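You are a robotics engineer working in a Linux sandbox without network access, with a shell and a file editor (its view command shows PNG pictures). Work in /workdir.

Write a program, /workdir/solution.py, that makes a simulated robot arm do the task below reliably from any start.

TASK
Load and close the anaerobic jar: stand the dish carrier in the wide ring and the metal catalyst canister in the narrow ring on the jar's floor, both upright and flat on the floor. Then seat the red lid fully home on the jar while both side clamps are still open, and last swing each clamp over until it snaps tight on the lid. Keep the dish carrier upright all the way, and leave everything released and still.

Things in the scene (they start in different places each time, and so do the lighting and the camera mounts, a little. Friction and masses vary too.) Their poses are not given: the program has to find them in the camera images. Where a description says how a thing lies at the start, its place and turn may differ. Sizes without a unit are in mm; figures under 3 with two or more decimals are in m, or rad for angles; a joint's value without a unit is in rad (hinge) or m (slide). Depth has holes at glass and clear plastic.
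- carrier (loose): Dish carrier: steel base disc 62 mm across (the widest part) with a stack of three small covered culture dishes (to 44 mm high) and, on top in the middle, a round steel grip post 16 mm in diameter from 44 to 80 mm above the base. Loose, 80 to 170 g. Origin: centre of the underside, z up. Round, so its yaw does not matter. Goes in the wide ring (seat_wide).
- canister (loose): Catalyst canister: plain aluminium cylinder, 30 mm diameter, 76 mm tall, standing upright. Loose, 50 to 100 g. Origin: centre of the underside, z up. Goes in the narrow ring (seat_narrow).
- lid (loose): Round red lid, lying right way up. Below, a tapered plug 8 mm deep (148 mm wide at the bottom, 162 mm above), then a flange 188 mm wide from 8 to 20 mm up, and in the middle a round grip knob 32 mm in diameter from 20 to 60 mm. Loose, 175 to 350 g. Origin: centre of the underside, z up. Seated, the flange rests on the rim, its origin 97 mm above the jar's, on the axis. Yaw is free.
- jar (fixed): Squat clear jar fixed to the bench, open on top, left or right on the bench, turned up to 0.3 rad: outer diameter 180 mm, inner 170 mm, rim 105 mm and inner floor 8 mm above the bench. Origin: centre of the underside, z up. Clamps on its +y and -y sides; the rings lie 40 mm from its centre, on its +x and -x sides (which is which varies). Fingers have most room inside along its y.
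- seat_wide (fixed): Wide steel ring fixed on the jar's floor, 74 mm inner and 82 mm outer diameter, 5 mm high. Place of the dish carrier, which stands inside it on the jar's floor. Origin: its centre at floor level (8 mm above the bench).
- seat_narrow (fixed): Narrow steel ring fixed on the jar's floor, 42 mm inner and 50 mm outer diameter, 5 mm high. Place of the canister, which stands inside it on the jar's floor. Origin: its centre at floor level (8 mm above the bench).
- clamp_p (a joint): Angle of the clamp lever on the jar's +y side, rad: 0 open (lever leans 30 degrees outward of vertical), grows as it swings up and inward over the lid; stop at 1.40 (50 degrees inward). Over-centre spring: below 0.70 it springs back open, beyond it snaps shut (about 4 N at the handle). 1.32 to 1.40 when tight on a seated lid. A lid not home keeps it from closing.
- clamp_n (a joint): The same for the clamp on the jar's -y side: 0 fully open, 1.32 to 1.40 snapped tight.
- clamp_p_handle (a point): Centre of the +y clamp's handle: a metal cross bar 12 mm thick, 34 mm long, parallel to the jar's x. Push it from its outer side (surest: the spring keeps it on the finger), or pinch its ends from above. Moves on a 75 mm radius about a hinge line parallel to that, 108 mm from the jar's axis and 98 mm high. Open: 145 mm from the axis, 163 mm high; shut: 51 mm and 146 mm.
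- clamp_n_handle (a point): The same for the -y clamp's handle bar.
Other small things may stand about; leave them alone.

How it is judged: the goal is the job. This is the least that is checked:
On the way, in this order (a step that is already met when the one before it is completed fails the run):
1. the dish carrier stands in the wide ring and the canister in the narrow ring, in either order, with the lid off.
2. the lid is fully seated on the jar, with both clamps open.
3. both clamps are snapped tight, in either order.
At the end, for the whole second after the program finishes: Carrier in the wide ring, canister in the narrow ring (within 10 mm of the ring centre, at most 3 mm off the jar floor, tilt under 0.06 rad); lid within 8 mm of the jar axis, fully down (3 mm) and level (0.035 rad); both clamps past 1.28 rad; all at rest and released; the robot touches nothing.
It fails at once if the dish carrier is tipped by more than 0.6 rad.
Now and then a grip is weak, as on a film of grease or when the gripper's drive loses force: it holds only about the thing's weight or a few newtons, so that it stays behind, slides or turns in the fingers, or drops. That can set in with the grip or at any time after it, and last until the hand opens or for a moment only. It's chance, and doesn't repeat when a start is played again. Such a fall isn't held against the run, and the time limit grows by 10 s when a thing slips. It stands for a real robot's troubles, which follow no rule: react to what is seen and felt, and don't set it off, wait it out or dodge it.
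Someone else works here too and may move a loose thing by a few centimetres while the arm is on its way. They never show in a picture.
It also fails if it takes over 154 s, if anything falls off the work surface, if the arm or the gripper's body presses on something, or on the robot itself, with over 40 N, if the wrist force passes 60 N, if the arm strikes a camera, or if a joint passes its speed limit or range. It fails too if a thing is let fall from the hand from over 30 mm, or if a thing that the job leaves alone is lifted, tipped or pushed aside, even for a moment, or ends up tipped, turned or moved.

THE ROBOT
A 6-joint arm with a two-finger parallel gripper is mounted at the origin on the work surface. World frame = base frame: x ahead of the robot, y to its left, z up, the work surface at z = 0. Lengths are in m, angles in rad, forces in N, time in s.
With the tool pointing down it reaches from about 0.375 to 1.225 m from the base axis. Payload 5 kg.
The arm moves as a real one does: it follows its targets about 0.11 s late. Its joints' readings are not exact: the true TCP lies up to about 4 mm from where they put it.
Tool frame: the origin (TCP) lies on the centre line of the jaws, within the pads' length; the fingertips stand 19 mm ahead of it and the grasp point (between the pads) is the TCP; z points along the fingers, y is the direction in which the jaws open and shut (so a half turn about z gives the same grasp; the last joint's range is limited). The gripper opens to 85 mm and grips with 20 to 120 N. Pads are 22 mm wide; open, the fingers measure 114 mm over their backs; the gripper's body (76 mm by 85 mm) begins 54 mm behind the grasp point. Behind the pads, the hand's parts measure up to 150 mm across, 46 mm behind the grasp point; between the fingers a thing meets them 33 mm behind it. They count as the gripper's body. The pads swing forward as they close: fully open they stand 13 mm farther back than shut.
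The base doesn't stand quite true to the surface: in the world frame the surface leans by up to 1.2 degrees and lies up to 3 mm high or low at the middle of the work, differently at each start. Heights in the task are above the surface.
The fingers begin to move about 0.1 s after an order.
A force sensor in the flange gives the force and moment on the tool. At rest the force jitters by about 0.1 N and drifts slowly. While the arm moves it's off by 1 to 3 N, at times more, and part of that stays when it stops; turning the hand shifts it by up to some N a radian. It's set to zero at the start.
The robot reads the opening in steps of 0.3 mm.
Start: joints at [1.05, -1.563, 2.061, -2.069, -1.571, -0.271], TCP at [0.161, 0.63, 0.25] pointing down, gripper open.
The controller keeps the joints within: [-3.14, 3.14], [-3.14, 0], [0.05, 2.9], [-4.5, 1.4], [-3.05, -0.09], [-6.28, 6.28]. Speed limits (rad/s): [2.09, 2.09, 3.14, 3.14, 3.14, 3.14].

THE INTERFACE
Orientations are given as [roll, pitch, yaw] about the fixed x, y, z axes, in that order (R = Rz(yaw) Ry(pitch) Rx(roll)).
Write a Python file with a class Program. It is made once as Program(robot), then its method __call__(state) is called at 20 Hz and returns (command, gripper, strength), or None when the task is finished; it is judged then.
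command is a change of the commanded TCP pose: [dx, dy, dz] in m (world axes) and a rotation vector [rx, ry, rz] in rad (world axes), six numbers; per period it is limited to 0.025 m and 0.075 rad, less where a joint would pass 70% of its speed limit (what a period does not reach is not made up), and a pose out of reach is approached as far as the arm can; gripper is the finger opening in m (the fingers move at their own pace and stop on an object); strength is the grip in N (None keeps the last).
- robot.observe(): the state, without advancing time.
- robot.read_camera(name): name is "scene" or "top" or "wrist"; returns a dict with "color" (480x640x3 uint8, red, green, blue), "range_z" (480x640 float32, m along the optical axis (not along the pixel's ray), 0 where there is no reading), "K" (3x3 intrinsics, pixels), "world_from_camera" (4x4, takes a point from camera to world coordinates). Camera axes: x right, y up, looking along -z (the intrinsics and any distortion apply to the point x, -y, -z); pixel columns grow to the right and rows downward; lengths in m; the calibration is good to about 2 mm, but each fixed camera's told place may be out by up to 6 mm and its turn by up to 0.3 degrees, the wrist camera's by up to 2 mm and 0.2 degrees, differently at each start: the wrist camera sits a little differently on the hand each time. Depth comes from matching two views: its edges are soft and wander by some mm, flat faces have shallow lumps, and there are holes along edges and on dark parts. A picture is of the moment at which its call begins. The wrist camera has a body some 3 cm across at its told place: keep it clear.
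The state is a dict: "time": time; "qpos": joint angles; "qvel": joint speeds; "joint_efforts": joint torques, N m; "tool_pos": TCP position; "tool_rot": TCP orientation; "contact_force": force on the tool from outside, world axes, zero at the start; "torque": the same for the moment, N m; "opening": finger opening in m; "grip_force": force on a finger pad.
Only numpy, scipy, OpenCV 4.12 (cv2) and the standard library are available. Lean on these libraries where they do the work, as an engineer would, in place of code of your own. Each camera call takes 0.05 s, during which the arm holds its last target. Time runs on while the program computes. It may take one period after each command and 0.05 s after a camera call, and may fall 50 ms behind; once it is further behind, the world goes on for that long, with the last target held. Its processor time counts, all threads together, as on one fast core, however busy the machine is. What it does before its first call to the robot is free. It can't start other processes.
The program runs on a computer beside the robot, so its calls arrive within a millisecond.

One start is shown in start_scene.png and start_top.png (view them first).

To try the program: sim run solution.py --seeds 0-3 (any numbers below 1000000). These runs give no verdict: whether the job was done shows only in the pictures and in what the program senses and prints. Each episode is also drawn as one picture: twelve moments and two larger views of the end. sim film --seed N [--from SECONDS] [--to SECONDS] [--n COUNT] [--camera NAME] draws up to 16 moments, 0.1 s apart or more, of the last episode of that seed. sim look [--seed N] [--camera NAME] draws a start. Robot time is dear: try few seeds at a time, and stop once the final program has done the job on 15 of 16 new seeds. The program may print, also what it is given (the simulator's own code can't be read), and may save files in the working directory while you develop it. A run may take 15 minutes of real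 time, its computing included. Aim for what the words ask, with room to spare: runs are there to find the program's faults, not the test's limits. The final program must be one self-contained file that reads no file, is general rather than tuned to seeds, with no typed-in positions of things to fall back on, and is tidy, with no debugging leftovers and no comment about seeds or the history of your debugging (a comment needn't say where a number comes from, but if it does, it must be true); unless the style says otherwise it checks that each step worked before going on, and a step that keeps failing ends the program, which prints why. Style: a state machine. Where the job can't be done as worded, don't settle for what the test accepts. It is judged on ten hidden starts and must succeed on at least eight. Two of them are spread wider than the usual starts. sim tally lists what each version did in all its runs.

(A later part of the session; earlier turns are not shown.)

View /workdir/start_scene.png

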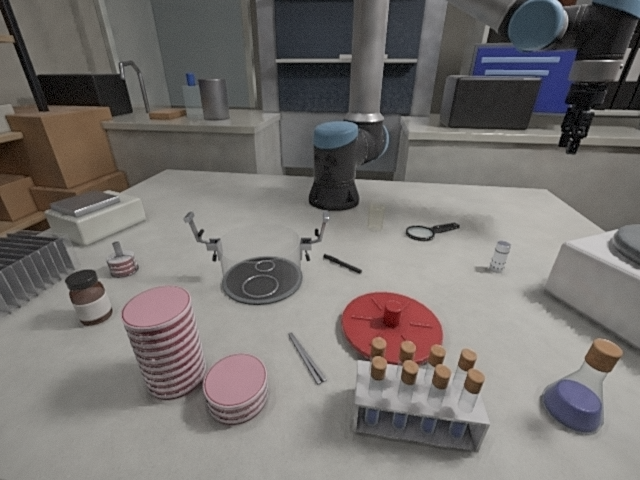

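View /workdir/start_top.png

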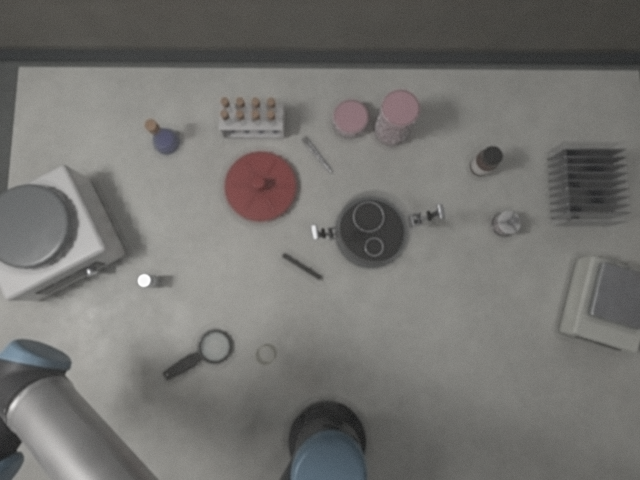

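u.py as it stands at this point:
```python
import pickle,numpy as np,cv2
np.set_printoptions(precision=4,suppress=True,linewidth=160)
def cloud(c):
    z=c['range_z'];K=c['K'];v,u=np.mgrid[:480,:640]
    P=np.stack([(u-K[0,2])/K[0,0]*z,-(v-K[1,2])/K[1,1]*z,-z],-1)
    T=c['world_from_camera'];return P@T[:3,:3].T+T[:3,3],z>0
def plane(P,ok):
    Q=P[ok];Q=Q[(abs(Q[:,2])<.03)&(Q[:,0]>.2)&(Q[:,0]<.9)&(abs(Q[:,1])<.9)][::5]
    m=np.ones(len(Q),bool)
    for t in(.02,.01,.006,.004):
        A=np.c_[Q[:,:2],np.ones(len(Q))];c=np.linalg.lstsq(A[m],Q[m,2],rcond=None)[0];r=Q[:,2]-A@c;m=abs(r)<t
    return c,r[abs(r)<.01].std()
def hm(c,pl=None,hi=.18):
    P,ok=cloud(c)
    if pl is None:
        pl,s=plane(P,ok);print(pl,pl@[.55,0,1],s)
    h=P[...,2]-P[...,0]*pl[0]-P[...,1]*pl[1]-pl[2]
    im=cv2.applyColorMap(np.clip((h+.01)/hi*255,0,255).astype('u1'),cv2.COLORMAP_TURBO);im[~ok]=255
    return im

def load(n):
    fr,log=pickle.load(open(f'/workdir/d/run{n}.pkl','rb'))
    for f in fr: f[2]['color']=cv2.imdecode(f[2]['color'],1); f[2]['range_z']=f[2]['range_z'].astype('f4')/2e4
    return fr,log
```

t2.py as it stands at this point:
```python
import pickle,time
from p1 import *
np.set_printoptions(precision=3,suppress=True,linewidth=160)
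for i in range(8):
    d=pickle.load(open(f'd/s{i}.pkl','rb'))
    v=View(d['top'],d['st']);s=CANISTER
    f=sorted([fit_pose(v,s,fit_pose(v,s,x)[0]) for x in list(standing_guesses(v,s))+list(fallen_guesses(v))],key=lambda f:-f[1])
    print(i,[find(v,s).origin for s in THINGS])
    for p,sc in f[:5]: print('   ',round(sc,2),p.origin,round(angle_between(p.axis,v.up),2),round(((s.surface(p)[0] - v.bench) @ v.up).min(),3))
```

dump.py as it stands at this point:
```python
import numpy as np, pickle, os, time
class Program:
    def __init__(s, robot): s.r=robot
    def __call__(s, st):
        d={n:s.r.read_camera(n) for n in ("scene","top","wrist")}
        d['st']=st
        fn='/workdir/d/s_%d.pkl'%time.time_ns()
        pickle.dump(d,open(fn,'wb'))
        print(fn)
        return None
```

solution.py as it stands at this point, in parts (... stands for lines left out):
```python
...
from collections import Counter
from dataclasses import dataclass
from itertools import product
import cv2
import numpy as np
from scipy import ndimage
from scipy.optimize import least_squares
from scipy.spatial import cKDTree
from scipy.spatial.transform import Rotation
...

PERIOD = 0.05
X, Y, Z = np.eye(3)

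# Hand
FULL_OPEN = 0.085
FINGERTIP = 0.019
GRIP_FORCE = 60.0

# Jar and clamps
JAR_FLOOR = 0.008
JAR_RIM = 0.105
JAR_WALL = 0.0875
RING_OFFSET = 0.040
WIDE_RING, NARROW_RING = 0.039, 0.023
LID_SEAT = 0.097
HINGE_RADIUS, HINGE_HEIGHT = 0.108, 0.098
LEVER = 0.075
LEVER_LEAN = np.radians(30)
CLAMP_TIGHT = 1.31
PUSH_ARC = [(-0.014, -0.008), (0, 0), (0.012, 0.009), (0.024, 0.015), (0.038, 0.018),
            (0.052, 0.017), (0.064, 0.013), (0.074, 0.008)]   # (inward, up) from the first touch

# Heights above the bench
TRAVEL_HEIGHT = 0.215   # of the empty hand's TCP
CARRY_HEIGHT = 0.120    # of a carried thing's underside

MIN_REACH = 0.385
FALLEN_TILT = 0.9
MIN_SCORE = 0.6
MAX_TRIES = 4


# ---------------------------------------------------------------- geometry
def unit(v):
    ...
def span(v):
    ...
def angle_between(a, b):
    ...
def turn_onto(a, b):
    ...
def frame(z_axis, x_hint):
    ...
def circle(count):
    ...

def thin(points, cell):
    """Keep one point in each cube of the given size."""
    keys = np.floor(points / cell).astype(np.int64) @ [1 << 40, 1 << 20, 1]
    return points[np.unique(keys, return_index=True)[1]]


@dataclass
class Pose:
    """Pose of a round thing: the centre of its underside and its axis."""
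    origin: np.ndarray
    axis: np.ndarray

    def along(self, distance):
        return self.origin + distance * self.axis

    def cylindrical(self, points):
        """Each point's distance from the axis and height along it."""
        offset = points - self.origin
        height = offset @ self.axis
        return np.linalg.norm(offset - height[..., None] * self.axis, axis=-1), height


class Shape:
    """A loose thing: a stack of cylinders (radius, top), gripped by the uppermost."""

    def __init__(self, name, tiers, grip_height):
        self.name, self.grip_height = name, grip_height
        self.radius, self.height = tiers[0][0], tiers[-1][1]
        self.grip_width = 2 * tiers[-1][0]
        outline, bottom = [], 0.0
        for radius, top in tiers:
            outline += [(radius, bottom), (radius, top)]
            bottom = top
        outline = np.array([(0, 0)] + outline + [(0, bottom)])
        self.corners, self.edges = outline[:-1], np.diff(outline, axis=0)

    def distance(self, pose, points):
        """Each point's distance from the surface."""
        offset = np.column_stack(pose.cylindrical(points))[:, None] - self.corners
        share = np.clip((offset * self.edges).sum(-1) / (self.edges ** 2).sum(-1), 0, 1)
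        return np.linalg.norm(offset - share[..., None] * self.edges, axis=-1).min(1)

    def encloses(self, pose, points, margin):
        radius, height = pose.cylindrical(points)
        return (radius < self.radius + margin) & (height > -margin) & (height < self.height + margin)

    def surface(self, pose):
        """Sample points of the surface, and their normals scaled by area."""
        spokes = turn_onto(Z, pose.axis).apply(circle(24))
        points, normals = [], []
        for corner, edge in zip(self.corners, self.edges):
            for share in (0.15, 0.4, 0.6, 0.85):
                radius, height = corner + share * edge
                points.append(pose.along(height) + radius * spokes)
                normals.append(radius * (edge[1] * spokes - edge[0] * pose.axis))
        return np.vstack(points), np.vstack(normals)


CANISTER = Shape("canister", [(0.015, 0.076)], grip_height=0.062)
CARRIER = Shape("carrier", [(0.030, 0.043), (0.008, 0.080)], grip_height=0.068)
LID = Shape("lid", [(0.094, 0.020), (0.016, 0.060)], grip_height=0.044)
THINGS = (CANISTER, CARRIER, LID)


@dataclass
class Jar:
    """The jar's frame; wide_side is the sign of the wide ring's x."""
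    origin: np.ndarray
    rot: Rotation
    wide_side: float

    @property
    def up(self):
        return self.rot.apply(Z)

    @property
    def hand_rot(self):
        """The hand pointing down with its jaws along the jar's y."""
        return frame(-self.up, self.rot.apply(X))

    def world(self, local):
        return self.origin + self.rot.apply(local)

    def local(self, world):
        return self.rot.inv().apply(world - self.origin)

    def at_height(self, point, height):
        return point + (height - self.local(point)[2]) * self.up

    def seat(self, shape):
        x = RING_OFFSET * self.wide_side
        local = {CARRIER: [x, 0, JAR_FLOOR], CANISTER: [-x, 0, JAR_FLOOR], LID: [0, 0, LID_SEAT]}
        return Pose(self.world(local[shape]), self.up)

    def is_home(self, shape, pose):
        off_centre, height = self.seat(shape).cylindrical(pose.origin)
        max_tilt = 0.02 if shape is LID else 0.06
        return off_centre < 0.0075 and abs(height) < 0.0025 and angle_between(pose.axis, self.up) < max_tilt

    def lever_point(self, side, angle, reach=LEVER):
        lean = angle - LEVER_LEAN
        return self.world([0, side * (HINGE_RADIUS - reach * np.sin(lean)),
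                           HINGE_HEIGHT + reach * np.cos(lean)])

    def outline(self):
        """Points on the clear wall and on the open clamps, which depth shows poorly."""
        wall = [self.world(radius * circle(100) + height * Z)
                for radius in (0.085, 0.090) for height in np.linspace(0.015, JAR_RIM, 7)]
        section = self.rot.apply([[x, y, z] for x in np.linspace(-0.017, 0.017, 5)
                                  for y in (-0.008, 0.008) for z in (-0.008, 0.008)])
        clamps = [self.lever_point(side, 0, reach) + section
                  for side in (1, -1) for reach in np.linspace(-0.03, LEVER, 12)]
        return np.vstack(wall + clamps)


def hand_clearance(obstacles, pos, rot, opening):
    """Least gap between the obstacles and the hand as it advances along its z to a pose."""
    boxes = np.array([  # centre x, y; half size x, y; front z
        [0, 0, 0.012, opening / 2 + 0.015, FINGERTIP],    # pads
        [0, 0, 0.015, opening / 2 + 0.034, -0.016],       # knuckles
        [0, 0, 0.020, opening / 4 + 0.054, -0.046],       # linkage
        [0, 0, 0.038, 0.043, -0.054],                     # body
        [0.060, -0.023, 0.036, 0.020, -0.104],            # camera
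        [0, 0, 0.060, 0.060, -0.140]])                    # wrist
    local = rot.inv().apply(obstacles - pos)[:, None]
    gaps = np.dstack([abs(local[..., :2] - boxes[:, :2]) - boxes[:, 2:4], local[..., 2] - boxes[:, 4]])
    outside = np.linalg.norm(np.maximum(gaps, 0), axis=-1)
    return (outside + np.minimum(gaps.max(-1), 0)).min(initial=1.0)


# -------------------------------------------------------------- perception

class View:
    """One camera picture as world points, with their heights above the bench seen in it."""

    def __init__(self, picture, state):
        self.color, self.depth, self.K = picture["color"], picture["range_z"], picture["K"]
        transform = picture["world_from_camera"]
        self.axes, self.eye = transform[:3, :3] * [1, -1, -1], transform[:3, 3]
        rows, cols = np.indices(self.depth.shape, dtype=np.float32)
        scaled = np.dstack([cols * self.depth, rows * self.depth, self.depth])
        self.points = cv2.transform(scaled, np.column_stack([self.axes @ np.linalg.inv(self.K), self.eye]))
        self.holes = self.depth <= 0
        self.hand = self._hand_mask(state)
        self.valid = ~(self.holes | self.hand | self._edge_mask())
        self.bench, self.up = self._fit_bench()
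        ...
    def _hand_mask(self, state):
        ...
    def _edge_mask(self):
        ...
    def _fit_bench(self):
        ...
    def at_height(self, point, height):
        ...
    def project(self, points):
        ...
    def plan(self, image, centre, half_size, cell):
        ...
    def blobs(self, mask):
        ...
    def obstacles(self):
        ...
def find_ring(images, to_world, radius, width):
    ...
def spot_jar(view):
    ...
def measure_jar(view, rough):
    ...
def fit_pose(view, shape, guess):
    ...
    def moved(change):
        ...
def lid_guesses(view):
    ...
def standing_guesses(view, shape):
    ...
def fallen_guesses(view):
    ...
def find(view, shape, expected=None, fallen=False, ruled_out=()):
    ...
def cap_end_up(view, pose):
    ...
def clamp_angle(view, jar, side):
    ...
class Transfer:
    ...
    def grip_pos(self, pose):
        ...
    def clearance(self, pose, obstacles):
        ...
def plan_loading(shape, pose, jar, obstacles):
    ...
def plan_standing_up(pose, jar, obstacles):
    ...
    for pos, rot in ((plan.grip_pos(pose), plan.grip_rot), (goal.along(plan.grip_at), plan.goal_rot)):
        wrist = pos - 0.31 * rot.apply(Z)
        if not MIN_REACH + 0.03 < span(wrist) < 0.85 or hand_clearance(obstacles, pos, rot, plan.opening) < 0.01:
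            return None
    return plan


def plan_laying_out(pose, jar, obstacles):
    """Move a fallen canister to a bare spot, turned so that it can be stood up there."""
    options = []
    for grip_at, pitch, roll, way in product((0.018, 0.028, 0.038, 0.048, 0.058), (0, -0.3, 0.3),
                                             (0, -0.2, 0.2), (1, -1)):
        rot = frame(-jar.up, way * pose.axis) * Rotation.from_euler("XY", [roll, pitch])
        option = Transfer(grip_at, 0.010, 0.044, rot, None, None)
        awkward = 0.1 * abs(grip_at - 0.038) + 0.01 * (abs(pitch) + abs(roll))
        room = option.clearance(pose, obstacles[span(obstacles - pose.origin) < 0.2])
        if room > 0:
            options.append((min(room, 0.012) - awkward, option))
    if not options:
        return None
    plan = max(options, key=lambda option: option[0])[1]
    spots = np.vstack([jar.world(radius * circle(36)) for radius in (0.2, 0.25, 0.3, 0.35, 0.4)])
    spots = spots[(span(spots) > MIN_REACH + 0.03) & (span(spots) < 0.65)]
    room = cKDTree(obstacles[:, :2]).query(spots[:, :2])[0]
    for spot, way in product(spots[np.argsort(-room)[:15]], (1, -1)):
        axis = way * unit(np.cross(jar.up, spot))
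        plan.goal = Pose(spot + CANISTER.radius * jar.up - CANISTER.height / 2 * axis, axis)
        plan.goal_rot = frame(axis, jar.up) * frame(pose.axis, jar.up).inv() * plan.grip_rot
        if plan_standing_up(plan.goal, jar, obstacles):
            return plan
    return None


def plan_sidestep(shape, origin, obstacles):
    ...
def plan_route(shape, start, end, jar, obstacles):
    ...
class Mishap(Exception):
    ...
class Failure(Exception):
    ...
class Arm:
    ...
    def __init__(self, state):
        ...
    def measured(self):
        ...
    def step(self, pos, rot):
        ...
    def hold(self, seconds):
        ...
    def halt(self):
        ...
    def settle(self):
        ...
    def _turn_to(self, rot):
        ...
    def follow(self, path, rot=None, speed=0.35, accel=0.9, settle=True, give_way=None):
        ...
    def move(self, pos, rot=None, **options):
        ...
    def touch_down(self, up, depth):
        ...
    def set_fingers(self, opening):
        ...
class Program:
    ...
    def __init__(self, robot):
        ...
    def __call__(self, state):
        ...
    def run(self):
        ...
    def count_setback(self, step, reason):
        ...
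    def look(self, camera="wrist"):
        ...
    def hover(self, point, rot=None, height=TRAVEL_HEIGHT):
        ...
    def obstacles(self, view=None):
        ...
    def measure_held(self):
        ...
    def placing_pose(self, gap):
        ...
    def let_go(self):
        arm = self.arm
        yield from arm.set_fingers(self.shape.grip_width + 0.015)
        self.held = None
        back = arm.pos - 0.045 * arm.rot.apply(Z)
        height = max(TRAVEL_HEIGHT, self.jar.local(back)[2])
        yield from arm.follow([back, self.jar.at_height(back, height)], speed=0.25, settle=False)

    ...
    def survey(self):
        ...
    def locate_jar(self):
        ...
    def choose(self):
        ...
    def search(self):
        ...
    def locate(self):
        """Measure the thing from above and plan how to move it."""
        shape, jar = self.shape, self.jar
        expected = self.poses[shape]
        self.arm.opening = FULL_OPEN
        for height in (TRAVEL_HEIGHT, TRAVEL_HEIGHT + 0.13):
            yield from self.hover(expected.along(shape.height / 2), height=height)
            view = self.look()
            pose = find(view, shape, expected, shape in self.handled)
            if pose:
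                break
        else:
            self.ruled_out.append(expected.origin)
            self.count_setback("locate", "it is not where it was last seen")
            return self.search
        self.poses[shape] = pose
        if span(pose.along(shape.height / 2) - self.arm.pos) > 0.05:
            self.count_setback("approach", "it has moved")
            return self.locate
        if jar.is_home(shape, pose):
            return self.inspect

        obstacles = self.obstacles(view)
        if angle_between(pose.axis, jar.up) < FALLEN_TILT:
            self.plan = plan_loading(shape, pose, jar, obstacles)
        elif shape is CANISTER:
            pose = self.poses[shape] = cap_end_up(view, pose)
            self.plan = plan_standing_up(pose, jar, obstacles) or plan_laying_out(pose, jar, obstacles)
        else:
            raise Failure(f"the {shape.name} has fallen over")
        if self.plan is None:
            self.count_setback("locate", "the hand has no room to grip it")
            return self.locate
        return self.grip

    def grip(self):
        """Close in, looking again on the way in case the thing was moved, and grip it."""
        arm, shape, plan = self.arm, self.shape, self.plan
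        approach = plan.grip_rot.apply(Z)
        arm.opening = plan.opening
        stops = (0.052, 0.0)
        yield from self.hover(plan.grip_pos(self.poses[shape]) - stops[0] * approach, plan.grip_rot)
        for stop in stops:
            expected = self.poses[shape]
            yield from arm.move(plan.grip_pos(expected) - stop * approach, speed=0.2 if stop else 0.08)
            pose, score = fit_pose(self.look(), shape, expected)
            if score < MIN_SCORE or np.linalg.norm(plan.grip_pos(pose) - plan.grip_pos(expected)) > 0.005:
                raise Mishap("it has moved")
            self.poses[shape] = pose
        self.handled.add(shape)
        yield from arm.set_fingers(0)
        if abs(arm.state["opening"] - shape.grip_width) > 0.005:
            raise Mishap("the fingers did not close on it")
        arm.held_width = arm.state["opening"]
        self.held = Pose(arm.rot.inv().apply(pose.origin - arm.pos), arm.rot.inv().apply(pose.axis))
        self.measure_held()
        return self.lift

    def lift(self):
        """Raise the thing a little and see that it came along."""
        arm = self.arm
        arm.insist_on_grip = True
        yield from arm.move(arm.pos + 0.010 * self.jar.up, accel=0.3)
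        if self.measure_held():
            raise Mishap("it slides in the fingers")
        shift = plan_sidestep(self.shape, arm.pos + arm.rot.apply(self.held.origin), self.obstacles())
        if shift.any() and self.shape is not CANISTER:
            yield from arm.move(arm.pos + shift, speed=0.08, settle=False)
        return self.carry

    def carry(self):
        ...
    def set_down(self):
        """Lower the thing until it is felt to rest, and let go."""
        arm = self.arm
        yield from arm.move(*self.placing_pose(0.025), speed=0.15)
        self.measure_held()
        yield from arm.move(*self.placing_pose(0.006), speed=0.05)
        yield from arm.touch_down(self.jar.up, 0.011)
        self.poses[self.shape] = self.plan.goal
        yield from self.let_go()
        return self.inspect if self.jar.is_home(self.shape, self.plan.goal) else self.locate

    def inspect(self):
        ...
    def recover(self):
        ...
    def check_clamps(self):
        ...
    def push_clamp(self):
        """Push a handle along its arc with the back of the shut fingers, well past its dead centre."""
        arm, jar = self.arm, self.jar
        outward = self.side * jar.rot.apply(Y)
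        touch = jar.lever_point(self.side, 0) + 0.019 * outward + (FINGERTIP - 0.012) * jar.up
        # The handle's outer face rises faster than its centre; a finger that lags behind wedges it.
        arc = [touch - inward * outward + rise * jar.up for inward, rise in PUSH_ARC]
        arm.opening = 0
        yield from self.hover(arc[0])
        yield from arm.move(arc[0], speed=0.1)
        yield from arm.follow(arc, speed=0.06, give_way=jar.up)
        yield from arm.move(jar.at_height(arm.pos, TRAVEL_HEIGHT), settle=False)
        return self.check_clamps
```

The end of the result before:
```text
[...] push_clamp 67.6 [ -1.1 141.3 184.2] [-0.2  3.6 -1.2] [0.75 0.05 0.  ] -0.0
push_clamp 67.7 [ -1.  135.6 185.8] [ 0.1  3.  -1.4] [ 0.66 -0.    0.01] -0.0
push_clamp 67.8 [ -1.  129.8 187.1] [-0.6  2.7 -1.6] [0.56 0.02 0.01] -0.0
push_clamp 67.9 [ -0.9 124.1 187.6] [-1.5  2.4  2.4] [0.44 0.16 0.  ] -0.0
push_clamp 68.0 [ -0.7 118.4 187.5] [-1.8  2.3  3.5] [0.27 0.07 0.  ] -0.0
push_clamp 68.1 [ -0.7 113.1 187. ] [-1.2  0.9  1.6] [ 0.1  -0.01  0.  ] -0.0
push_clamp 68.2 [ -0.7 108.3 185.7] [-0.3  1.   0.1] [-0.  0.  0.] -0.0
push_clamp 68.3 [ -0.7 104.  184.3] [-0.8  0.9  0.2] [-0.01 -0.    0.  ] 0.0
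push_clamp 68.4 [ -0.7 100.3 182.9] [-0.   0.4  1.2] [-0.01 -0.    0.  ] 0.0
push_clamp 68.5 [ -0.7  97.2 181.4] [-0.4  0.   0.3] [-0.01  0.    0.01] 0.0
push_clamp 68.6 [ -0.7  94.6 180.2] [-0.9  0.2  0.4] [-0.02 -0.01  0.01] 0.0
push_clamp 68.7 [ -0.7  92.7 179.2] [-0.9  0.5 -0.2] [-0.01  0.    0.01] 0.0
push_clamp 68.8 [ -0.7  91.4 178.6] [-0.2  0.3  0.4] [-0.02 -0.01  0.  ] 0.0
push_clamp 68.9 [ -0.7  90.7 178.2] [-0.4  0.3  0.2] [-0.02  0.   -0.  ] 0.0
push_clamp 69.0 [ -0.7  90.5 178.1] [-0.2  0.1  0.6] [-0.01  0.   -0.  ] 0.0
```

```bash
cd /workdir; cat > fv.py <<'E'
import sys
from u import *
fr,log=load(sys.argv[1]);print([(i,f[0],round(f[1]['time'],1)) for i,f in enumerate(fr)])
idx=[int(x) for x in sys.argv[2:]]
cv2.imwrite('a.png',np.vstack([np.hstack([fr[i][2]['color'][...,::-1] for i in idx]),np.hstack([hm(fr[i][2],np.zeros(3)) for i in idx])]))
E
python3 fv.py 8 0 2; cat > t3.py <<'E'
from u import *
from solution import *
fr,log=load(8)
for i in(0,2):
    v=View(fr[i][2],fr[i][1]);p=find(v,CANISTER);o=v.obstacles();o=o[~CANISTER.encloses(p,o,.015 if i==0 else .008)];o=o[span(o-p.origin)<.06];print((o-p.origin)*1e3)
E
python3 t3.py
```

View /workdir/a.png

```text
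[(0, 'survey', 0.1), (1, 'locate_jar', 3.1), (2, 'locate', 4.3), (3, 'locate', 4.9), (4, 'locate', 5.3), (5, 'locate', 5.7)]
[[-58.727   -2.9182 171.8822]
 [-58.7238   2.1816 169.9332]
 [-55.2525 -16.4486 125.2654]
 [-52.7917 -15.5842 123.0605]
 [-55.3209 -14.207  125.4491]
 [-53.2688 -12.9177 128.976 ]
 [-55.0143  -9.8755 119.2759]
 [-53.1913  -7.2762 125.8128]
 [-54.4525  -4.0831 108.7628]
 [-53.2654  -2.0847 157.6395]
 [-54.3353  -2.996  172.948 ]
 [-56.6421  -3.6042 174.2574]
 [-56.3148   3.3703 167.0087]
 [-54.2458   2.5502 169.7381]
 [-48.8903 -16.5149 133.8607]
 [-50.5473 -15.8835 124.4368]
 [-48.6282 -12.6132 128.9527]
 [-48.3962  -8.8419 124.4978]
 [-48.8042  -8.3305 129.875 ]
 [-49.3164  -8.3825 136.8664]
 [-49.589   -7.2212 140.1773]
 [-51.3487  -4.4917 131.6419]
 [-48.8358  -2.2638 159.0144]
 [-49.4024  -2.7064 166.6646]
 [-51.9115  -1.7846 169.9239]
 [-49.4171  -0.2712 166.0438]
 [-49.7543   0.4533 170.2653]
 [-50.1314   0.945  175.0927]
 [-49.6744   8.4208 166.5364]
 [-49.8407   5.0082 169.8815]
 [-43.8419 -32.0819 102.8893]
 [-46.3627 -32.8974 105.0859]
 [-45.6394 -26.8937  93.1759]
 [-43.9069 -29.755  102.9705]
 [-46.2673 -12.2699 128.3614]
 [-46.4375 -15.6786 131.7564]
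 [-46.344   -7.4794 127.7711]
 [-46.57    -6.0215 130.2738]
 [-47.005   -5.6292 135.9028]
 [-47.4809  -1.7026 170.5366]
 [-42.8755   1.7184 167.9583]
 [-43.2422   2.4131 172.2275]
 [-47.3073   4.1981 166.3703]
 [-43.085    5.672  169.2883]
 [-47.1864   9.8595 162.9597]
 [-42.7855   9.6509 164.3825]
 [-44.1982  16.3108 151.7034]
 [-38.98   -31.3419 101.4197]
 [-39.1823 -34.8038 105.064 ]
 [-41.1655 -28.0057  97.7533]
 [-37.9098 -24.1508  85.6913]
 [-40.6207   1.9202 167.8117]
 [-40.9059   3.0464 170.8704]
 [-40.8962   8.0573 169.2267]
 [-39.4596  17.5262 149.1998]
 [-34.2074 -33.6248 102.1354]
 [-35.2031 -30.7242  84.2178]
 [-33.7575 -29.2174  95.423 ]
 [-30.9763 -32.7978  92.0651]
 [-31.7036 -33.0122 100.597 ]
 [-32.4179 -29.1281  79.4125]
 [-31.1735 -28.3391  93.0306]]
[[-59.2709  -4.0249 170.6931]
 [-59.0084   0.9446 168.8116]
 [-58.9186  -1.2459 171.0062]
 [-54.2644 -20.8687 130.2991]
 [-53.7298 -20.1243 131.2435]
 [-54.1904 -17.0846 130.4363]
 [-54.001  -16.9381 131.6296]
 [-54.1748  -4.0326 169.6338]
 [-58.3644  -4.2932 171.0475]
 [-53.7795   0.9738 169.1801]
 [-54.117    0.964  171.3402]
 [-54.1137   5.8587 169.1254]
 [-48.7112 -34.5541 102.4939]
 [-50.1011 -32.2633  99.7125]
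 [-48.7029 -32.2349 102.0488]
 [-49.9229 -20.5008 130.4084]
 [-48.8332 -19.6463 131.3262]
 [-48.8436 -14.4653 129.889 ]
 [-48.6151 -14.8524 131.0463]
 [-49.3879  -4.0773 168.8863]
 [-49.3631   0.8678 169.2913]
 [-48.8255   0.1287 171.1048]
 [-48.6928   4.5433 168.2436]
 [-50.9442   1.0837 171.313 ]
 [-51.2448   6.3463 169.4386]
 [-44.2838 -39.2358 104.1143]
 [-43.6399 -35.5699 104.0221]
 [-43.622  -29.1442 103.6647]
 [-43.8492 -24.8411 105.6585]
 [-44.0942 -24.8083 106.3666]
 [-45.1167 -19.4974 130.544 ]
 [-44.9802 -19.886  131.5732]
 [-43.9702 -14.9352 106.1019]
 [-43.8651 -15.0675 129.8992]
 [-43.7939 -14.9553 130.9746]
 [-43.7184 -12.9847 108.2283]
 [-43.6286 -12.6981 111.7599]
 [-43.7606 -10.7002 116.3736]
 [-43.6455 -11.9706 121.3497]
 [-43.9216 -12.6941 126.632 ]
 [-44.0483   0.9556 169.9972]
 [-44.6304   0.89   171.2397]
 [-44.354    5.7437 168.6238]
 [-44.1183   3.1728 171.0554]
 [-43.8695   6.7117 168.0996]
 [-39.9916 -34.4274  58.3472]
 [-39.1811 -35.9199  61.0609]
 [-39.1203 -34.1126 103.1732]
 [-40.6492 -33.8342  58.7365]
 [-41.0686 -33.6237  61.0161]
 [-40.2388 -31.7749 100.7227]
 [-38.6123 -31.7577 102.4603]
 [-41.5707 -25.9211 102.4608]
 [-42.8102 -24.5342 106.4121]
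 [-42.2649 -22.4274 103.4394]
 [-41.9343 -22.0312 106.4143]
 [-38.993  -19.264  130.7715]
 [-38.8828 -19.1102 131.9373]
 [-43.194  -14.0742 107.6986]
 [-38.7401 -14.0582 129.7216]
 [-38.7121 -14.9416 131.4439]
 [-41.8295  -9.1091 109.3022]
 [-41.2185  -9.426  111.3846]
 [-41.1995  -9.0585 116.933 ]
 [-38.7791 -12.0814 128.2586]
 [-39.7873 -13.6238 131.0337]
 [-41.3608  -7.2312 110.6791]
 [-41.3522  -7.7389 111.6508]
 [-41.5337  -5.8368 116.233 ]
 [-41.0005  -4.9107 121.5856]
 [-40.3184  -5.5954 126.5578]
 [-41.1295  -4.4377 131.3832]
 [-40.8867  -4.6513 136.3656]
 [-39.9531  -4.2044 141.5105]
 [-41.8549  -3.707  127.5268]
 [-41.6582  -2.9462 131.8922]
 [-41.1169  -2.6399 136.5399]
 [-41.2096  -0.9425 141.3152]
 [-38.9161  -0.8013 168.8117]
 [-39.3076   0.5464 171.3355]
 [-38.7661   5.8358 169.1365]
 [-39.7893   5.2466 171.0754]
 [-39.12     7.9672 168.4499]
 [-34.0296 -49.0729 101.8821]
 [-34.0326 -48.7725  65.7365]
 [-34.0988 -48.9205  68.5532]
 [-34.3025 -48.6237 101.5246]
 [-34.0006 -34.1745 103.0033]
 [-34.0019 -30.0742 103.0949]
 [-38.0019 -19.0898 130.496 ]
 [-33.7049 -14.3449 127.1195]
 [-35.0324 -16.3    131.282 ]
 [-33.6406 -13.6811 128.4298]
 [-38.4032 -13.8484 131.2847]
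 [-33.7108  -0.7458 168.1871]
 [-36.8202   0.1237 171.1376]
 [-33.84     5.8057 168.1331]
 [-35.2192   1.2992 171.5052]
 [-34.2128   7.0284 165.7142]
 [-33.7733   7.9996 167.3079]
 [-33.2431 -49.0498  70.2836]
 [-28.9479 -51.6411 103.2816]
 [-28.6962 -47.9435  63.5549]
 [-28.8877 -48.1532  66.2049]
 [-29.3015 -48.3533  75.8153]
 [-29.5367 -48.2097  76.8297]
 [-28.6658 -48.0569  82.9575]
 [-28.641  -45.45   104.6322]
 [-28.8626 -41.7618 102.9765]
 [-29.2521 -34.0511  93.3711]
 [-28.8777 -35.9235  96.0879]
 [-28.9487 -34.4574 101.5   ]
 [-29.5577 -35.5713 106.0692]
 [-29.3321 -29.0448  94.9109]
 [-29.7619 -29.51    96.4945]
 [-29.1365 -29.8412 101.4129]
 [-32.4626 -29.8941 106.0086]
 [-29.7158 -27.9886  94.5031]
 [-29.9699 -27.748   96.6753]
 [-29.1032 -27.9891 102.0897]
 [-32.8137 -14.5513 128.5797]
 [-31.0826   0.7907 161.9464]
 [-31.2956   0.9629 166.9491]
 [-33.4645   5.7284 159.6546]
 [-32.4613   5.4769 161.0813]
 [-31.267    5.3528 166.5944]
 [-32.1185   7.8096 162.9472]
 [-32.4385   7.3405 166.126 ]
 [-25.973  -49.1494  64.3758]
 [-26.287  -49.4213  66.7531]
 [-26.1421 -49.7324  71.6145]
 [-25.3154 -50.5502  76.1267]
 [-25.7848 -49.5872  81.3263]
 [-26.7565 -49.3852  86.4133]
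 [-25.7533 -49.3619  91.1909]
 [-25.9289 -49.5638  96.0442]
 [-26.0498 -49.0902 101.0534]
 [-26.4997 -47.3751  63.8695]
 [-26.6159 -48.946   66.2017]
 [-26.8534 -48.5183  72.0396]
 [-26.2696 -48.8476  76.1825]
 [-26.1251 -48.4762  81.0067]
 [-26.4229 -48.4808  87.4136]
 [-26.682  -45.8028  91.8732]
 [-26.4437 -44.7935  96.6323]
 [-26.6996 -45.1316 101.0982]
 [-27.7982 -45.5002 106.2047]
 [-28.1613 -39.3897  92.4185]
 [-27.6433 -39.211   96.1339]
 [-27.316  -41.7782 101.0077]
 [-28.2131 -39.8737 106.0302]
 [-28.59   -36.2118  93.9601]
 [-28.2591 -38.081   96.5856]
 [-28.4982 -34.415  101.1425]]
```

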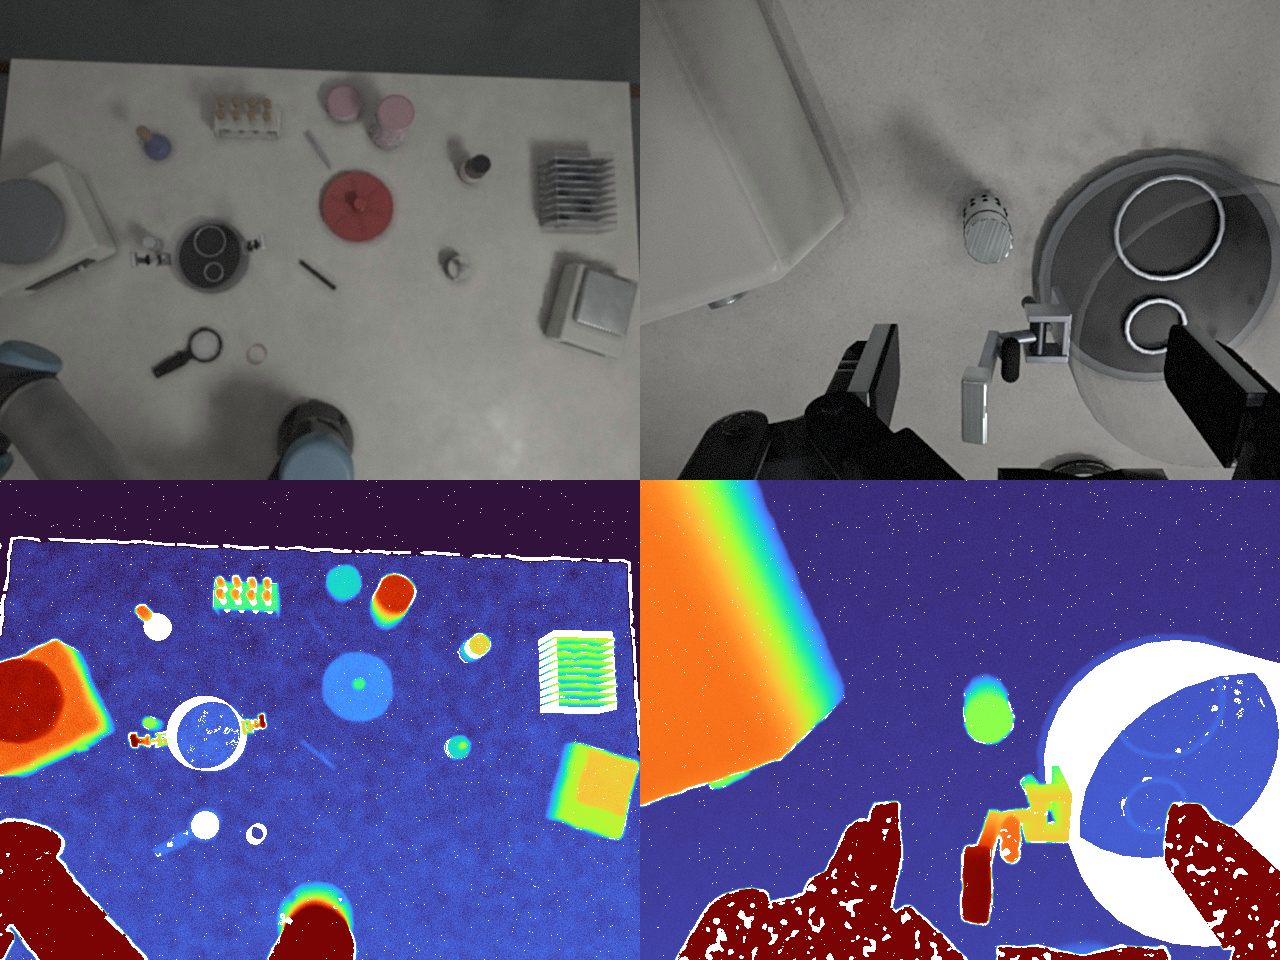

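```bash
cd /workdir; sed -i 's/("scene","top","wrist")/("scene","top")/' dump.py; sim run dump.py --seeds 100-159 > dump.txt; awk '/^seed [0-9]+:/{s=$2; sub(":","",s)} /s_[0-9]+.pkl/{system("mv "$1" /workdir/d/s"s".pkl")}' dump.txt
python3 - <<'E'
s=open('solution.py').read()
def rep(a,b):
    global s
    assert s.count(a)==1,a
    s=s.replace(a,b)
def cut(a,b,new):
    global s
    i=s.index(a);j=s.index(b,i);s=s[:i]+new+s[j:]
cut("    def lever_point","def hand_clearance",'''    def open_handle(self, side):
        return self.world([0, side * (HINGE_RADIUS + LEVER * np.sin(LEVER_LEAN)),
                           HINGE_HEIGHT + LEVER * np.cos(LEVER_LEAN)])

    def outline(self):
        """Points on the clear wall and on the open clamps, which depth shows poorly."""
        wall = [radius * circle(100) + height * Z
                for radius in (0.085, 0.090) for height in np.linspace(0.015, JAR_RIM, 7)]
        clamps = [[x, side * radius, height] for side in (1, -1) for radius, height, half_width in CLAMP_OUTLINE
                  for x in np.linspace(-half_width, half_width, 5)]
        return self.world(np.vstack(wall + [clamps]))


''')
rep("jar.lever_point(self.side, 0)","jar.open_handle(self.side)")
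rep("PUSH_ARC = ","""CLAMP_OUTLINE = [   # (distance from the jar's axis, height, half width): bracket, foot, lever, handle
    (0.100, 0.106, 0.017), (0.114, 0.106, 0.017), (0.114, 0.085, 0.017), (0.112, 0.058, 0.008),
    (0.121, 0.131, 0.014), (0.126, 0.100, 0.008), (0.138, 0.103, 0.008), (0.141, 0.120, 0.008),
    (0.144, 0.138, 0.008), (0.139, 0.171, 0.017), (0.152, 0.169, 0.017), (0.150, 0.155, 0.017)]
PUSH_ARC = """)
rep("GRIP_FORCE = 60.0\n","GRIP_FORCE = 60.0\nSTANDOFF = 0.055        # the last look before a grip is from this far back\nWRIST_LENGTH = 0.31     # from the TCP to the arm's wrist joints\n")
cut("@dataclass\nclass Transfer","def plan_laying_out",'''@dataclass
class Transfer:
    """One pick and place."""
    grip_at: float          # distance of the grip along the thing's axis
    opening: float
    grip_rot: Rotation
    goal: Pose = None
    goal_rot: Rotation = None
    shallow: float = 0.0    # how far the TCP stays short of the thing's axis
    low: bool = False       # the thing goes straight to its goal, just above the bench

    def grip_pos(self, pose, back=0.0):
        return pose.along(self.grip_at) - (self.shallow + back) * self.grip_rot.apply(Z)

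    def clearance(self, pose, obstacles):
        """The hand's least gap on coming down to the standoff and advancing to the grip."""
        stations = [self.grip_pos(pose)]
        if span(self.grip_rot.apply(Z)) > 0.1:
            stations += [self.grip_pos(pose, STANDOFF) + height * Z for height in (0.04, 0.08, 0.12)]
        return min(hand_clearance(obstacles, pos, self.grip_rot, self.opening) for pos in stations)


def suits_arm(pos, rot):
    """Whether a leaning hand keeps the wrist away from the arm's base and from the bench's far edge."""
    return max(MIN_REACH, span(pos) - 0.08) < span(pos - WRIST_LENGTH * rot.apply(Z)) < 0.85


def plan_loading(shape, pose, jar, obstacles, min_room):
    """Take a thing to its seat, gripped along its axis with the hand turned clear of neighbours."""
    axis = jar.up if angle_between(pose.axis, jar.up) < 0.05 else pose.axis
    options = [Transfer(shape.grip_height, shape.grip_width + spare, frame(-axis, heading),
                        jar.seat(shape), jar.hand_rot)
               for spare in (0.028, 0.014) for heading in jar.rot.apply(circle(24))]
    room = np.array([option.clearance(pose, obstacles) for option in options])
    awkward = [0.003 * (option.grip_rot * jar.hand_rot.inv()).magnitude() - 0.1 * option.opening
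               for option in options]
    best = np.argmax(np.where(room > min_room, np.minimum(room, 0.022) - awkward, -np.inf))
    return options[best] if room[best] > min_room else None


def plan_drawing_clear(shape, pose, jar, obstacles):
    """Draw a hemmed-in thing out into the open with a leaning hand."""
    grips = []
    for pitch, heading in product((0.3, -0.3, 0.55, -0.55, 0.8, 1.0), jar.rot.apply(circle(24))):
        rot = frame(-jar.up, heading) * Rotation.from_euler("y", pitch)
        plan = Transfer(shape.grip_height + 0.003, shape.grip_width + 0.02, rot, goal_rot=rot, low=True)
        if suits_arm(pose.origin, rot) and (room := plan.clearance(pose, obstacles)) > 0.003:
            grips.append((min(room, 0.014) - 0.008 * abs(pitch), plan))
    tree = cKDTree(obstacles[:, :2])
    beside = cKDTree(obstacles[obstacles[:, 2] < pose.origin[2] + shape.height + 0.014, :2])
    shifts = jar.rot.apply(np.vstack([length * circle(24) for length in (0.03, 0.05, 0.07, 0.09)]))
    shifts = shifts[span(pose.origin + shifts) > MIN_REACH]
    merit = np.minimum(tree.query((pose.origin + shifts)[:, :2])[0], shape.radius + 0.06) - 0.1 * span(shifts)
    needed = min(shape.radius + 0.006, beside.query(pose.origin[:2])[0])
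    for _, plan in sorted(grips, key=lambda grip: -grip[0])[:6]:
        for shift in shifts[np.argsort(-merit)[:12]]:
            way = pose.origin + np.linspace(0, 1, 6)[1:, None] * shift
            plan.goal = Pose(jar.at_height(way[-1], 0), jar.up)
            if (beside.query(way[:, :2])[0].min() >= needed and plan.clearance(plan.goal, obstacles) > 0.003
                    and all(hand_clearance(obstacles, place + (plan.grip_at + TEST_LIFT) * jar.up, plan.grip_rot,
                                           shape.grip_width) > 0.002 for place in [pose.origin, *way])):
                return plan
    return None


def plan_standing_up(pose, jar, obstacles):
    """Grip a fallen canister at 45 degrees, so that a quarter turn stands it up where it lies."""
    goal = Pose(jar.at_height(pose.along(CANISTER.height / 2), 0), jar.up)
    grip_rot = frame(unit(-jar.up - pose.axis), jar.up)
    plan = Transfer(0.052, 0.055, grip_rot, goal, turn_onto(pose.axis, jar.up) * grip_rot, shallow=0.009)
    release = Transfer(plan.grip_at, plan.opening, plan.goal_rot, shallow=plan.shallow)
    fits = all(suits_arm(where.origin, step.grip_rot) and step.clearance(where, obstacles) > 0.015
               for step, where in ((plan, pose), (release, goal)))
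    return plan if fits else None


''')
rep("Transfer(grip_at, 0.010, 0.044, rot, None, None)","Transfer(grip_at, 0.044, rot, shallow=0.010)")
rep("CARRY_HEIGHT = 0.120    # of a carried thing's underside\n","CARRY_HEIGHT = 0.120    # of a carried thing's underside\nTEST_LIFT = 0.010       # of its underside while the grip is checked\n")
rep("arm.pos + 0.010 * self.jar.up, accel","arm.pos + TEST_LIFT * self.jar.up, accel")
rep("            self.plan = plan_loading(shape, pose, jar, obstacles)\n","""            self.plan = (plan_loading(shape, pose, jar, obstacles, min_room=0.006)
                         or plan_drawing_clear(shape, pose, jar, obstacles)
                         or plan_loading(shape, pose, jar, obstacles, min_room=-0.002))
""")
rep('''        approach = plan.grip_rot.apply(Z)
        arm.opening = plan.opening
        stops = (0.052, 0.0)
        yield from self.hover(plan.grip_pos(self.poses[shape]) - stops[0] * approach, plan.grip_rot)
        for stop in stops:
            expected = self.poses[shape]
            yield from arm.move(plan.grip_pos(expected) - stop * approach, speed=0.2 if stop else 0.08)
''','''        arm.opening = plan.opening
        yield from self.hover(plan.grip_pos(self.poses[shape], STANDOFF), plan.grip_rot)
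        for back, speed in ((STANDOFF, 0.2), (0, 0.08)):
            expected = self.poses[shape]
            yield from arm.move(plan.grip_pos(expected, back), speed=speed)
''')
rep("arm.pos - 0.045 * arm.rot.apply(Z)","arm.pos - STANDOFF * arm.rot.apply(Z)")
rep('''        shift = plan_sidestep(''','''        if self.plan.low:
            arm.insist_on_grip = False
            yield from arm.move(*self.placing_pose(TEST_LIFT), speed=0.08)
            return self.set_down
        shift = plan_sidestep(''')
rep('''        yield from arm.move(*self.placing_pose(0.025), speed=0.15)
        self.measure_held()
''','''        self.measure_held()
''')
rep('''        self.measure_held()
        return self.set_down
''','''        self.measure_held()
        yield from arm.move(*self.placing_pose(0.025), speed=0.15)
        return self.set_down
''')
rep('''    local = rot.inv().apply(obstacles - pos)[:, None]
''','''    local = (obstacles - pos) @ rot.as_matrix()
    local = local[(abs(local[:, 0]) < 0.13) & (abs(local[:, 1]) < 0.11) & (local[:, 2] < 0.05), None]
''')
rep(".min(initial=1.0)",".min(initial=0.03)")
rep('''"""Least gap between the obstacles and the hand as it advances along its z to a pose."""''','''"""Least gap, up to 30 mm, between the obstacles and the hand as it advances along its z to a pose."""''')
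open('solution.py','w').write(s)
E
cat > t4.py <<'E'
from u import *
from solution import *
import time,sys
for i in list(range(100,160))+['run8']:
    if i=='run8': f=load(8)[0][0];d=dict(top=f[2],st=f[1],scene=f[2])
    else: d=pickle.load(open(f'd/s{i}.pkl','rb'))
    v=View(d['top'],d['st']);c=spot_jar(v);o=v.obstacles();vs=View(d['scene'],d['st'])
    P=v.points[~v.holes&(v.height>.15)&(v.height<.18)]-c;P=P[(abs(span(P)-.145)<.015)&(abs(P[:,0])<.08)];yaw=np.median(np.arctan(-P[:,0]/P[:,1]))
    jar=Jar(c,frame(v.up,[np.cos(yaw),np.sin(yaw),0]),1)
    poses={s:find(v,s) for s in THINGS};out=f'{i} {c[:2].round(2)} {yaw:.2f}'
    for s in THINGS:
        q=find(vs,s)
        if not poses[s]: out+=f' TOPMISS {s.name}';poses[s]=q
        elif not q: out+=f' (scenemiss {s.name})'
        elif span(q.origin-poses[s].origin)>.03: out+=f' DISAGREE {s.name} {poses[s].origin} {q.origin}'
        if poses[s]: o=o[~s.encloses(poses[s],o,.015)]
    x,y,_=jar.local(o).T;o=o[(np.hypot(x, y) > 0.1) & ((abs(x) > 0.04) | (abs(y) > 0.18))]
    for s,p in poses.items():
        if not p: out+=' NONE';continue
        p.axis=jar.up
        ob=np.vstack([o,jar.outline()]+[t.surface(q)[0] for t,q in poses.items() if q and t is not s]);t=time.process_time()
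        pl=plan_loading(s,p,jar,ob,.006) or plan_drawing_clear(s,p,jar,ob)
        out+=f' | {s.name[:3]} r{span(p.origin-c):.3f}'
        if not pl: out+=f' NOPLAN {jar.local(p.origin)}';continue
        cl=pl.clearance(p,ob)
        if cl<.02: out+=f' clr {cl:.3f}'
        if pl.low: out+=f' LOW {jar.local(p.origin)} {pl.grip_rot.apply(Z)} {pl.goal.origin-p.origin} {time.process_time()-t:.1f}s';continue
        sh=plan_sidestep(s,p.origin+.01*Z,ob)
        if sh.any(): out+=f' side {span(sh):.3f} room {span(ob[ob[:,2]>p.origin[2]+.025]-p.origin-sh).min()-s.radius:.3f}'
        r=plan_route(s,p.origin+sh,jar.seat(s).origin,jar,ob);out+=f' h{jar.local(r[0])[2]-s.grip_height:.2f}'
    print(out)
E
OMP_NUM_THREADS=1 python3 t4.py
```

```text
100 [0.62 0.11] -0.29 (scenemiss carrier) | can r0.602 h0.12 | car r0.202 h0.12 | lid r0.355 h0.19
101 [ 0.6  -0.15] 0.06 (scenemiss carrier) | can r0.604 h0.12 | car r0.302 h0.12 | lid r0.225 side 0.025 room 0.014 h0.19
102 [0.59 0.08] -0.13 | can r0.588 h0.12 | car r0.371 h0.12 | lid r0.301 h0.15
103 [ 0.53 -0.07] 0.22 | can r0.263 h0.12 | car r0.435 h0.12 | lid r0.276 h0.19
104 [0.57 0.12] -0.24 | can r0.580 h0.12 | car r0.327 h0.12 | lid r0.387 h0.12
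105 [0.62 0.16] -0.01 | can r0.256 h0.12 | car r0.566 h0.12 | lid r0.278 h0.19
106 [ 0.63 -0.1 ] -0.02 (scenemiss carrier) | can r0.476 h0.12 | car r0.231 h0.12 | lid r0.268 h0.19
107 [0.57 0.08] 0.15 | can r0.340 h0.12 | car r0.477 h0.12 | lid r0.316 h0.12
108 [0.53 0.18] -0.08 | can r0.228 h0.12 | car r0.638 h0.12 | lid r0.249 side 0.015 room 0.013 h0.19
109 [ 0.63 -0.09] -0.10 (scenemiss carrier) | can r0.567 h0.12 | car r0.357 h0.12 | lid r0.335 h0.12
110 [ 0.61 -0.04] 0.01 | can r0.333 h0.12 | car r0.492 h0.12 | lid r0.251 side 0.005 room 0.013 h0.19
111 [0.48 0.19] 0.09 | can r0.227 h0.12 | car r0.616 h0.12 | lid r0.289 h0.15
112 [0.59 0.17] -0.29 | can r0.303 h0.12 | car r0.500 h0.12 | lid r0.345 h0.14
113 [0.56 0.06] 0.05 | can r0.398 h0.12 | car r0.322 h0.12 | lid r0.304 h0.19
114 [ 0.54 -0.24] 0.13 | can r0.539 h0.12 | car r0.294 h0.12 | lid r0.295 h0.17
115 [ 0.58 -0.18] 0.21 | can r0.653 h0.12 | car r0.346 h0.12 | lid r0.249 side 0.010 room 0.013 h0.19
116 [0.48 0.05] 0.26 | can r0.301 h0.12 | car r0.420 h0.12 | lid r0.281 h0.19
117 [0.55 0.18] -0.09 | can r0.523 h0.12 | car r0.323 h0.12 | lid r0.320 h0.15
118 [ 0.58 -0.19] -0.15 | can r0.326 h0.12 | car r0.602 h0.12 | lid r0.426 h0.12
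119 [0.49 0.17] -0.21 (scenemiss carrier) | can r0.163 clr 0.016 LOW [-0.0528  0.1543 -0.0011] [ 0.1614 -0.2389 -0.9575] [-0.0153  0.0476  0.0016] 0.2s | car r0.451 h0.12 | lid r0.332 h0.12
120 [0.53 0.07] 0.08 | can r0.416 h0.12 | car r0.298 h0.12 | lid r0.239 side 0.020 room 0.013 h0.19
121 [0.47 0.25] 0.03 (scenemiss carrier) | can r0.708 h0.19 | car r0.178 clr 0.007 h0.19 | lid r0.330 h0.12
122 [0.52 0.03] -0.18 | can r0.471 h0.12 | car r0.325 h0.12 | lid r0.230 h0.12
123 [ 0.57 -0.19] -0.18 (scenemiss carrier) | can r0.590 h0.12 | car r0.215 h0.12 | lid r0.331 h0.12
124 [ 0.59 -0.13] 0.15 (scenemiss canister) | can r0.208 h0.12 | car r0.586 h0.12 | lid r0.329 h0.19
125 [0.54 0.05] -0.20 | can r0.402 h0.12 | car r0.423 h0.12 | lid r0.259 h0.16
126 [0.46 0.23] 0.28 | can r0.218 h0.12 | car r0.677 h0.12 | lid r0.377 h0.19
127 [0.55 0.17] 0.24 | can r0.237 h0.12 | car r0.629 h0.12 | lid r0.238 h0.19
128 [ 0.57 -0.23] -0.04 | can r0.685 h0.12 | car r0.260 h0.12 | lid r0.426 h0.12
129 [ 0.58 -0.13] 0.24 (scenemiss carrier) | can r0.445 h0.12 | car r0.183 clr 0.007 h0.19 | lid r0.302 h0.15
130 [ 0.59 -0.15] -0.05 | can r0.663 clr 0.015 h0.14 | car r0.243 h0.12 | lid r0.318 h0.12
131 [0.49 0.16] -0.22 | can r0.468 h0.19 | car r0.210 h0.12 | lid r0.352 h0.12
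132 [ 0.6  -0.09] 0.24 | can r0.305 h0.12 | car r0.540 h0.12 | lid r0.353 h0.14
133 [0.54 0.1 ] 0.04 | can r0.540 h0.12 | car r0.270 h0.12 | lid r0.328 h0.19
134 [ 0.58 -0.21] 0.17 (scenemiss canister) | can r0.140 clr 0.016 h0.12 | car r0.524 h0.12 | lid r0.316 h0.15
135 [0.59 0.17] 0.29 (scenemiss carrier) | can r0.719 h0.12 | car r0.151 clr 0.015 LOW [-0.0573  0.1394  0.0002] [ 0.2815 -0.0869 -0.9556] [-0.05   -0.0016  0.0002] 0.2s | lid r0.448 h0.12
136 [0.48 0.1 ] -0.08 | can r0.500 h0.12 | car r0.341 h0.12 | lid r0.304 h0.12
137 [0.47 0.14] 0.08 (scenemiss carrier) | can r0.602 h0.12 | car r0.205 h0.12 | lid r0.233 side 0.010 room 0.012 h0.19
138 [0.58 0.23] 0.24 | can r0.582 h0.12 | car r0.204 h0.12 | lid r0.463 h0.12
139 [0.51 0.08] -0.25 | can r0.577 h0.12 | car r0.240 h0.12 | lid r0.326 h0.12
140 [0.48 0.13] -0.17 | can r0.176 clr 0.014 LOW [ 0.0495  0.1689 -0.0012] [-0.2801 -0.1096 -0.9537] [0.0208 0.0455 0.0009] 0.1s | car r0.491 h0.12 | lid r0.292 h0.12
141 [ 0.49 -0.18] -0.17 | can r0.502 h0.12 | car r0.276 h0.12 | lid r0.404 h0.19
142 [ 0.51 -0.12] 0.28 | can r0.237 h0.12 | car r0.548 h0.12 | lid r0.329 h0.19
143 [0.54 0.06] 0.09 | can r0.522 h0.12 | car r0.379 h0.12 | lid r0.280 h0.19
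144 [ 0.57 -0.26] -0.24 | can r0.635 h0.12 | car r0.277 h0.12 | lid r0.279 h0.12
145 [0.48 0.2 ] -0.18 | can r0.225 h0.12 | car r0.514 h0.12 | lid r0.322 h0.12
146 [0.48 0.13] -0.10 | can r0.605 h0.19 | car r0.241 h0.12 | lid r0.353 h0.12
147 [ 0.56 -0.18] 0.03 (scenemiss carrier) | can r0.490 h0.12 | car r0.203 h0.12 | lid r0.342 h0.12
148 [ 0.52 -0.08] 0.11 | can r0.529 h0.12 | car r0.304 h0.12 | lid r0.318 h0.19
149 [0.6  0.04] 0.15 | can r0.426 h0.12 | car r0.462 h0.12 | lid r0.271 h0.12
150 [0.54 0.18] -0.11 | can r0.175 clr 0.014 LOW [-0.0475  0.1684  0.0005] [ 0.2945 -0.0508 -0.9543] [-0.0075  0.0494 -0.0015] 0.2s | car r0.594 h0.12 | lid r0.304 h0.15
151 [ 0.45 -0.21] 0.11 (scenemiss canister) | can r0.227 h0.12 | car r0.629 h0.12 | lid r0.407 h0.12
152 [ 0.54 -0.24] 0.02 (scenemiss canister) | can r0.257 h0.12 | car r0.582 h0.12 | lid r0.416 h0.19
153 [0.58 0.09] 0.21 | can r0.511 h0.12 | car r0.372 h0.12 | lid r0.249 side 0.010 room 0.012 h0.19
154 [0.5  0.23] -0.19 (scenemiss canister) | can r0.153 h0.12 | car r0.617 h0.15 | lid r0.415 h0.12
155 [0.55 0.12] 0.08 | can r0.625 h0.12 | car r0.238 h0.12 | lid r0.248 side 0.015 room 0.013 h0.19
156 [ 0.45 -0.13] -0.25 | can r0.467 h0.12 | car r0.261 h0.12 | lid r0.310 h0.19
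157 [ 0.48 -0.11] -0.18 | can r0.263 h0.12 | car r0.514 h0.12 | lid r0.249 side 0.010 room 0.012 h0.19
158 [ 0.56 -0.11] 0.06 | can r0.255 h0.12 | car r0.572 h0.12 | lid r0.306 h0.15
159 [ 0.54 -0.25] -0.12 (scenemiss canister) | can r0.236 h0.12 | car r0.565 h0.12 | lid r0.411 h0.12
run8 [0.45 0.27] 0.17 | can r0.150 clr 0.013 LOW [ 0.0514  0.1404 -0.001 ] [-0.2344 -0.1906 -0.9533] [0.0493 0.0085 0.0006] 0.2s | car r0.624 h0.19 | lid r0.395 h0.12
```

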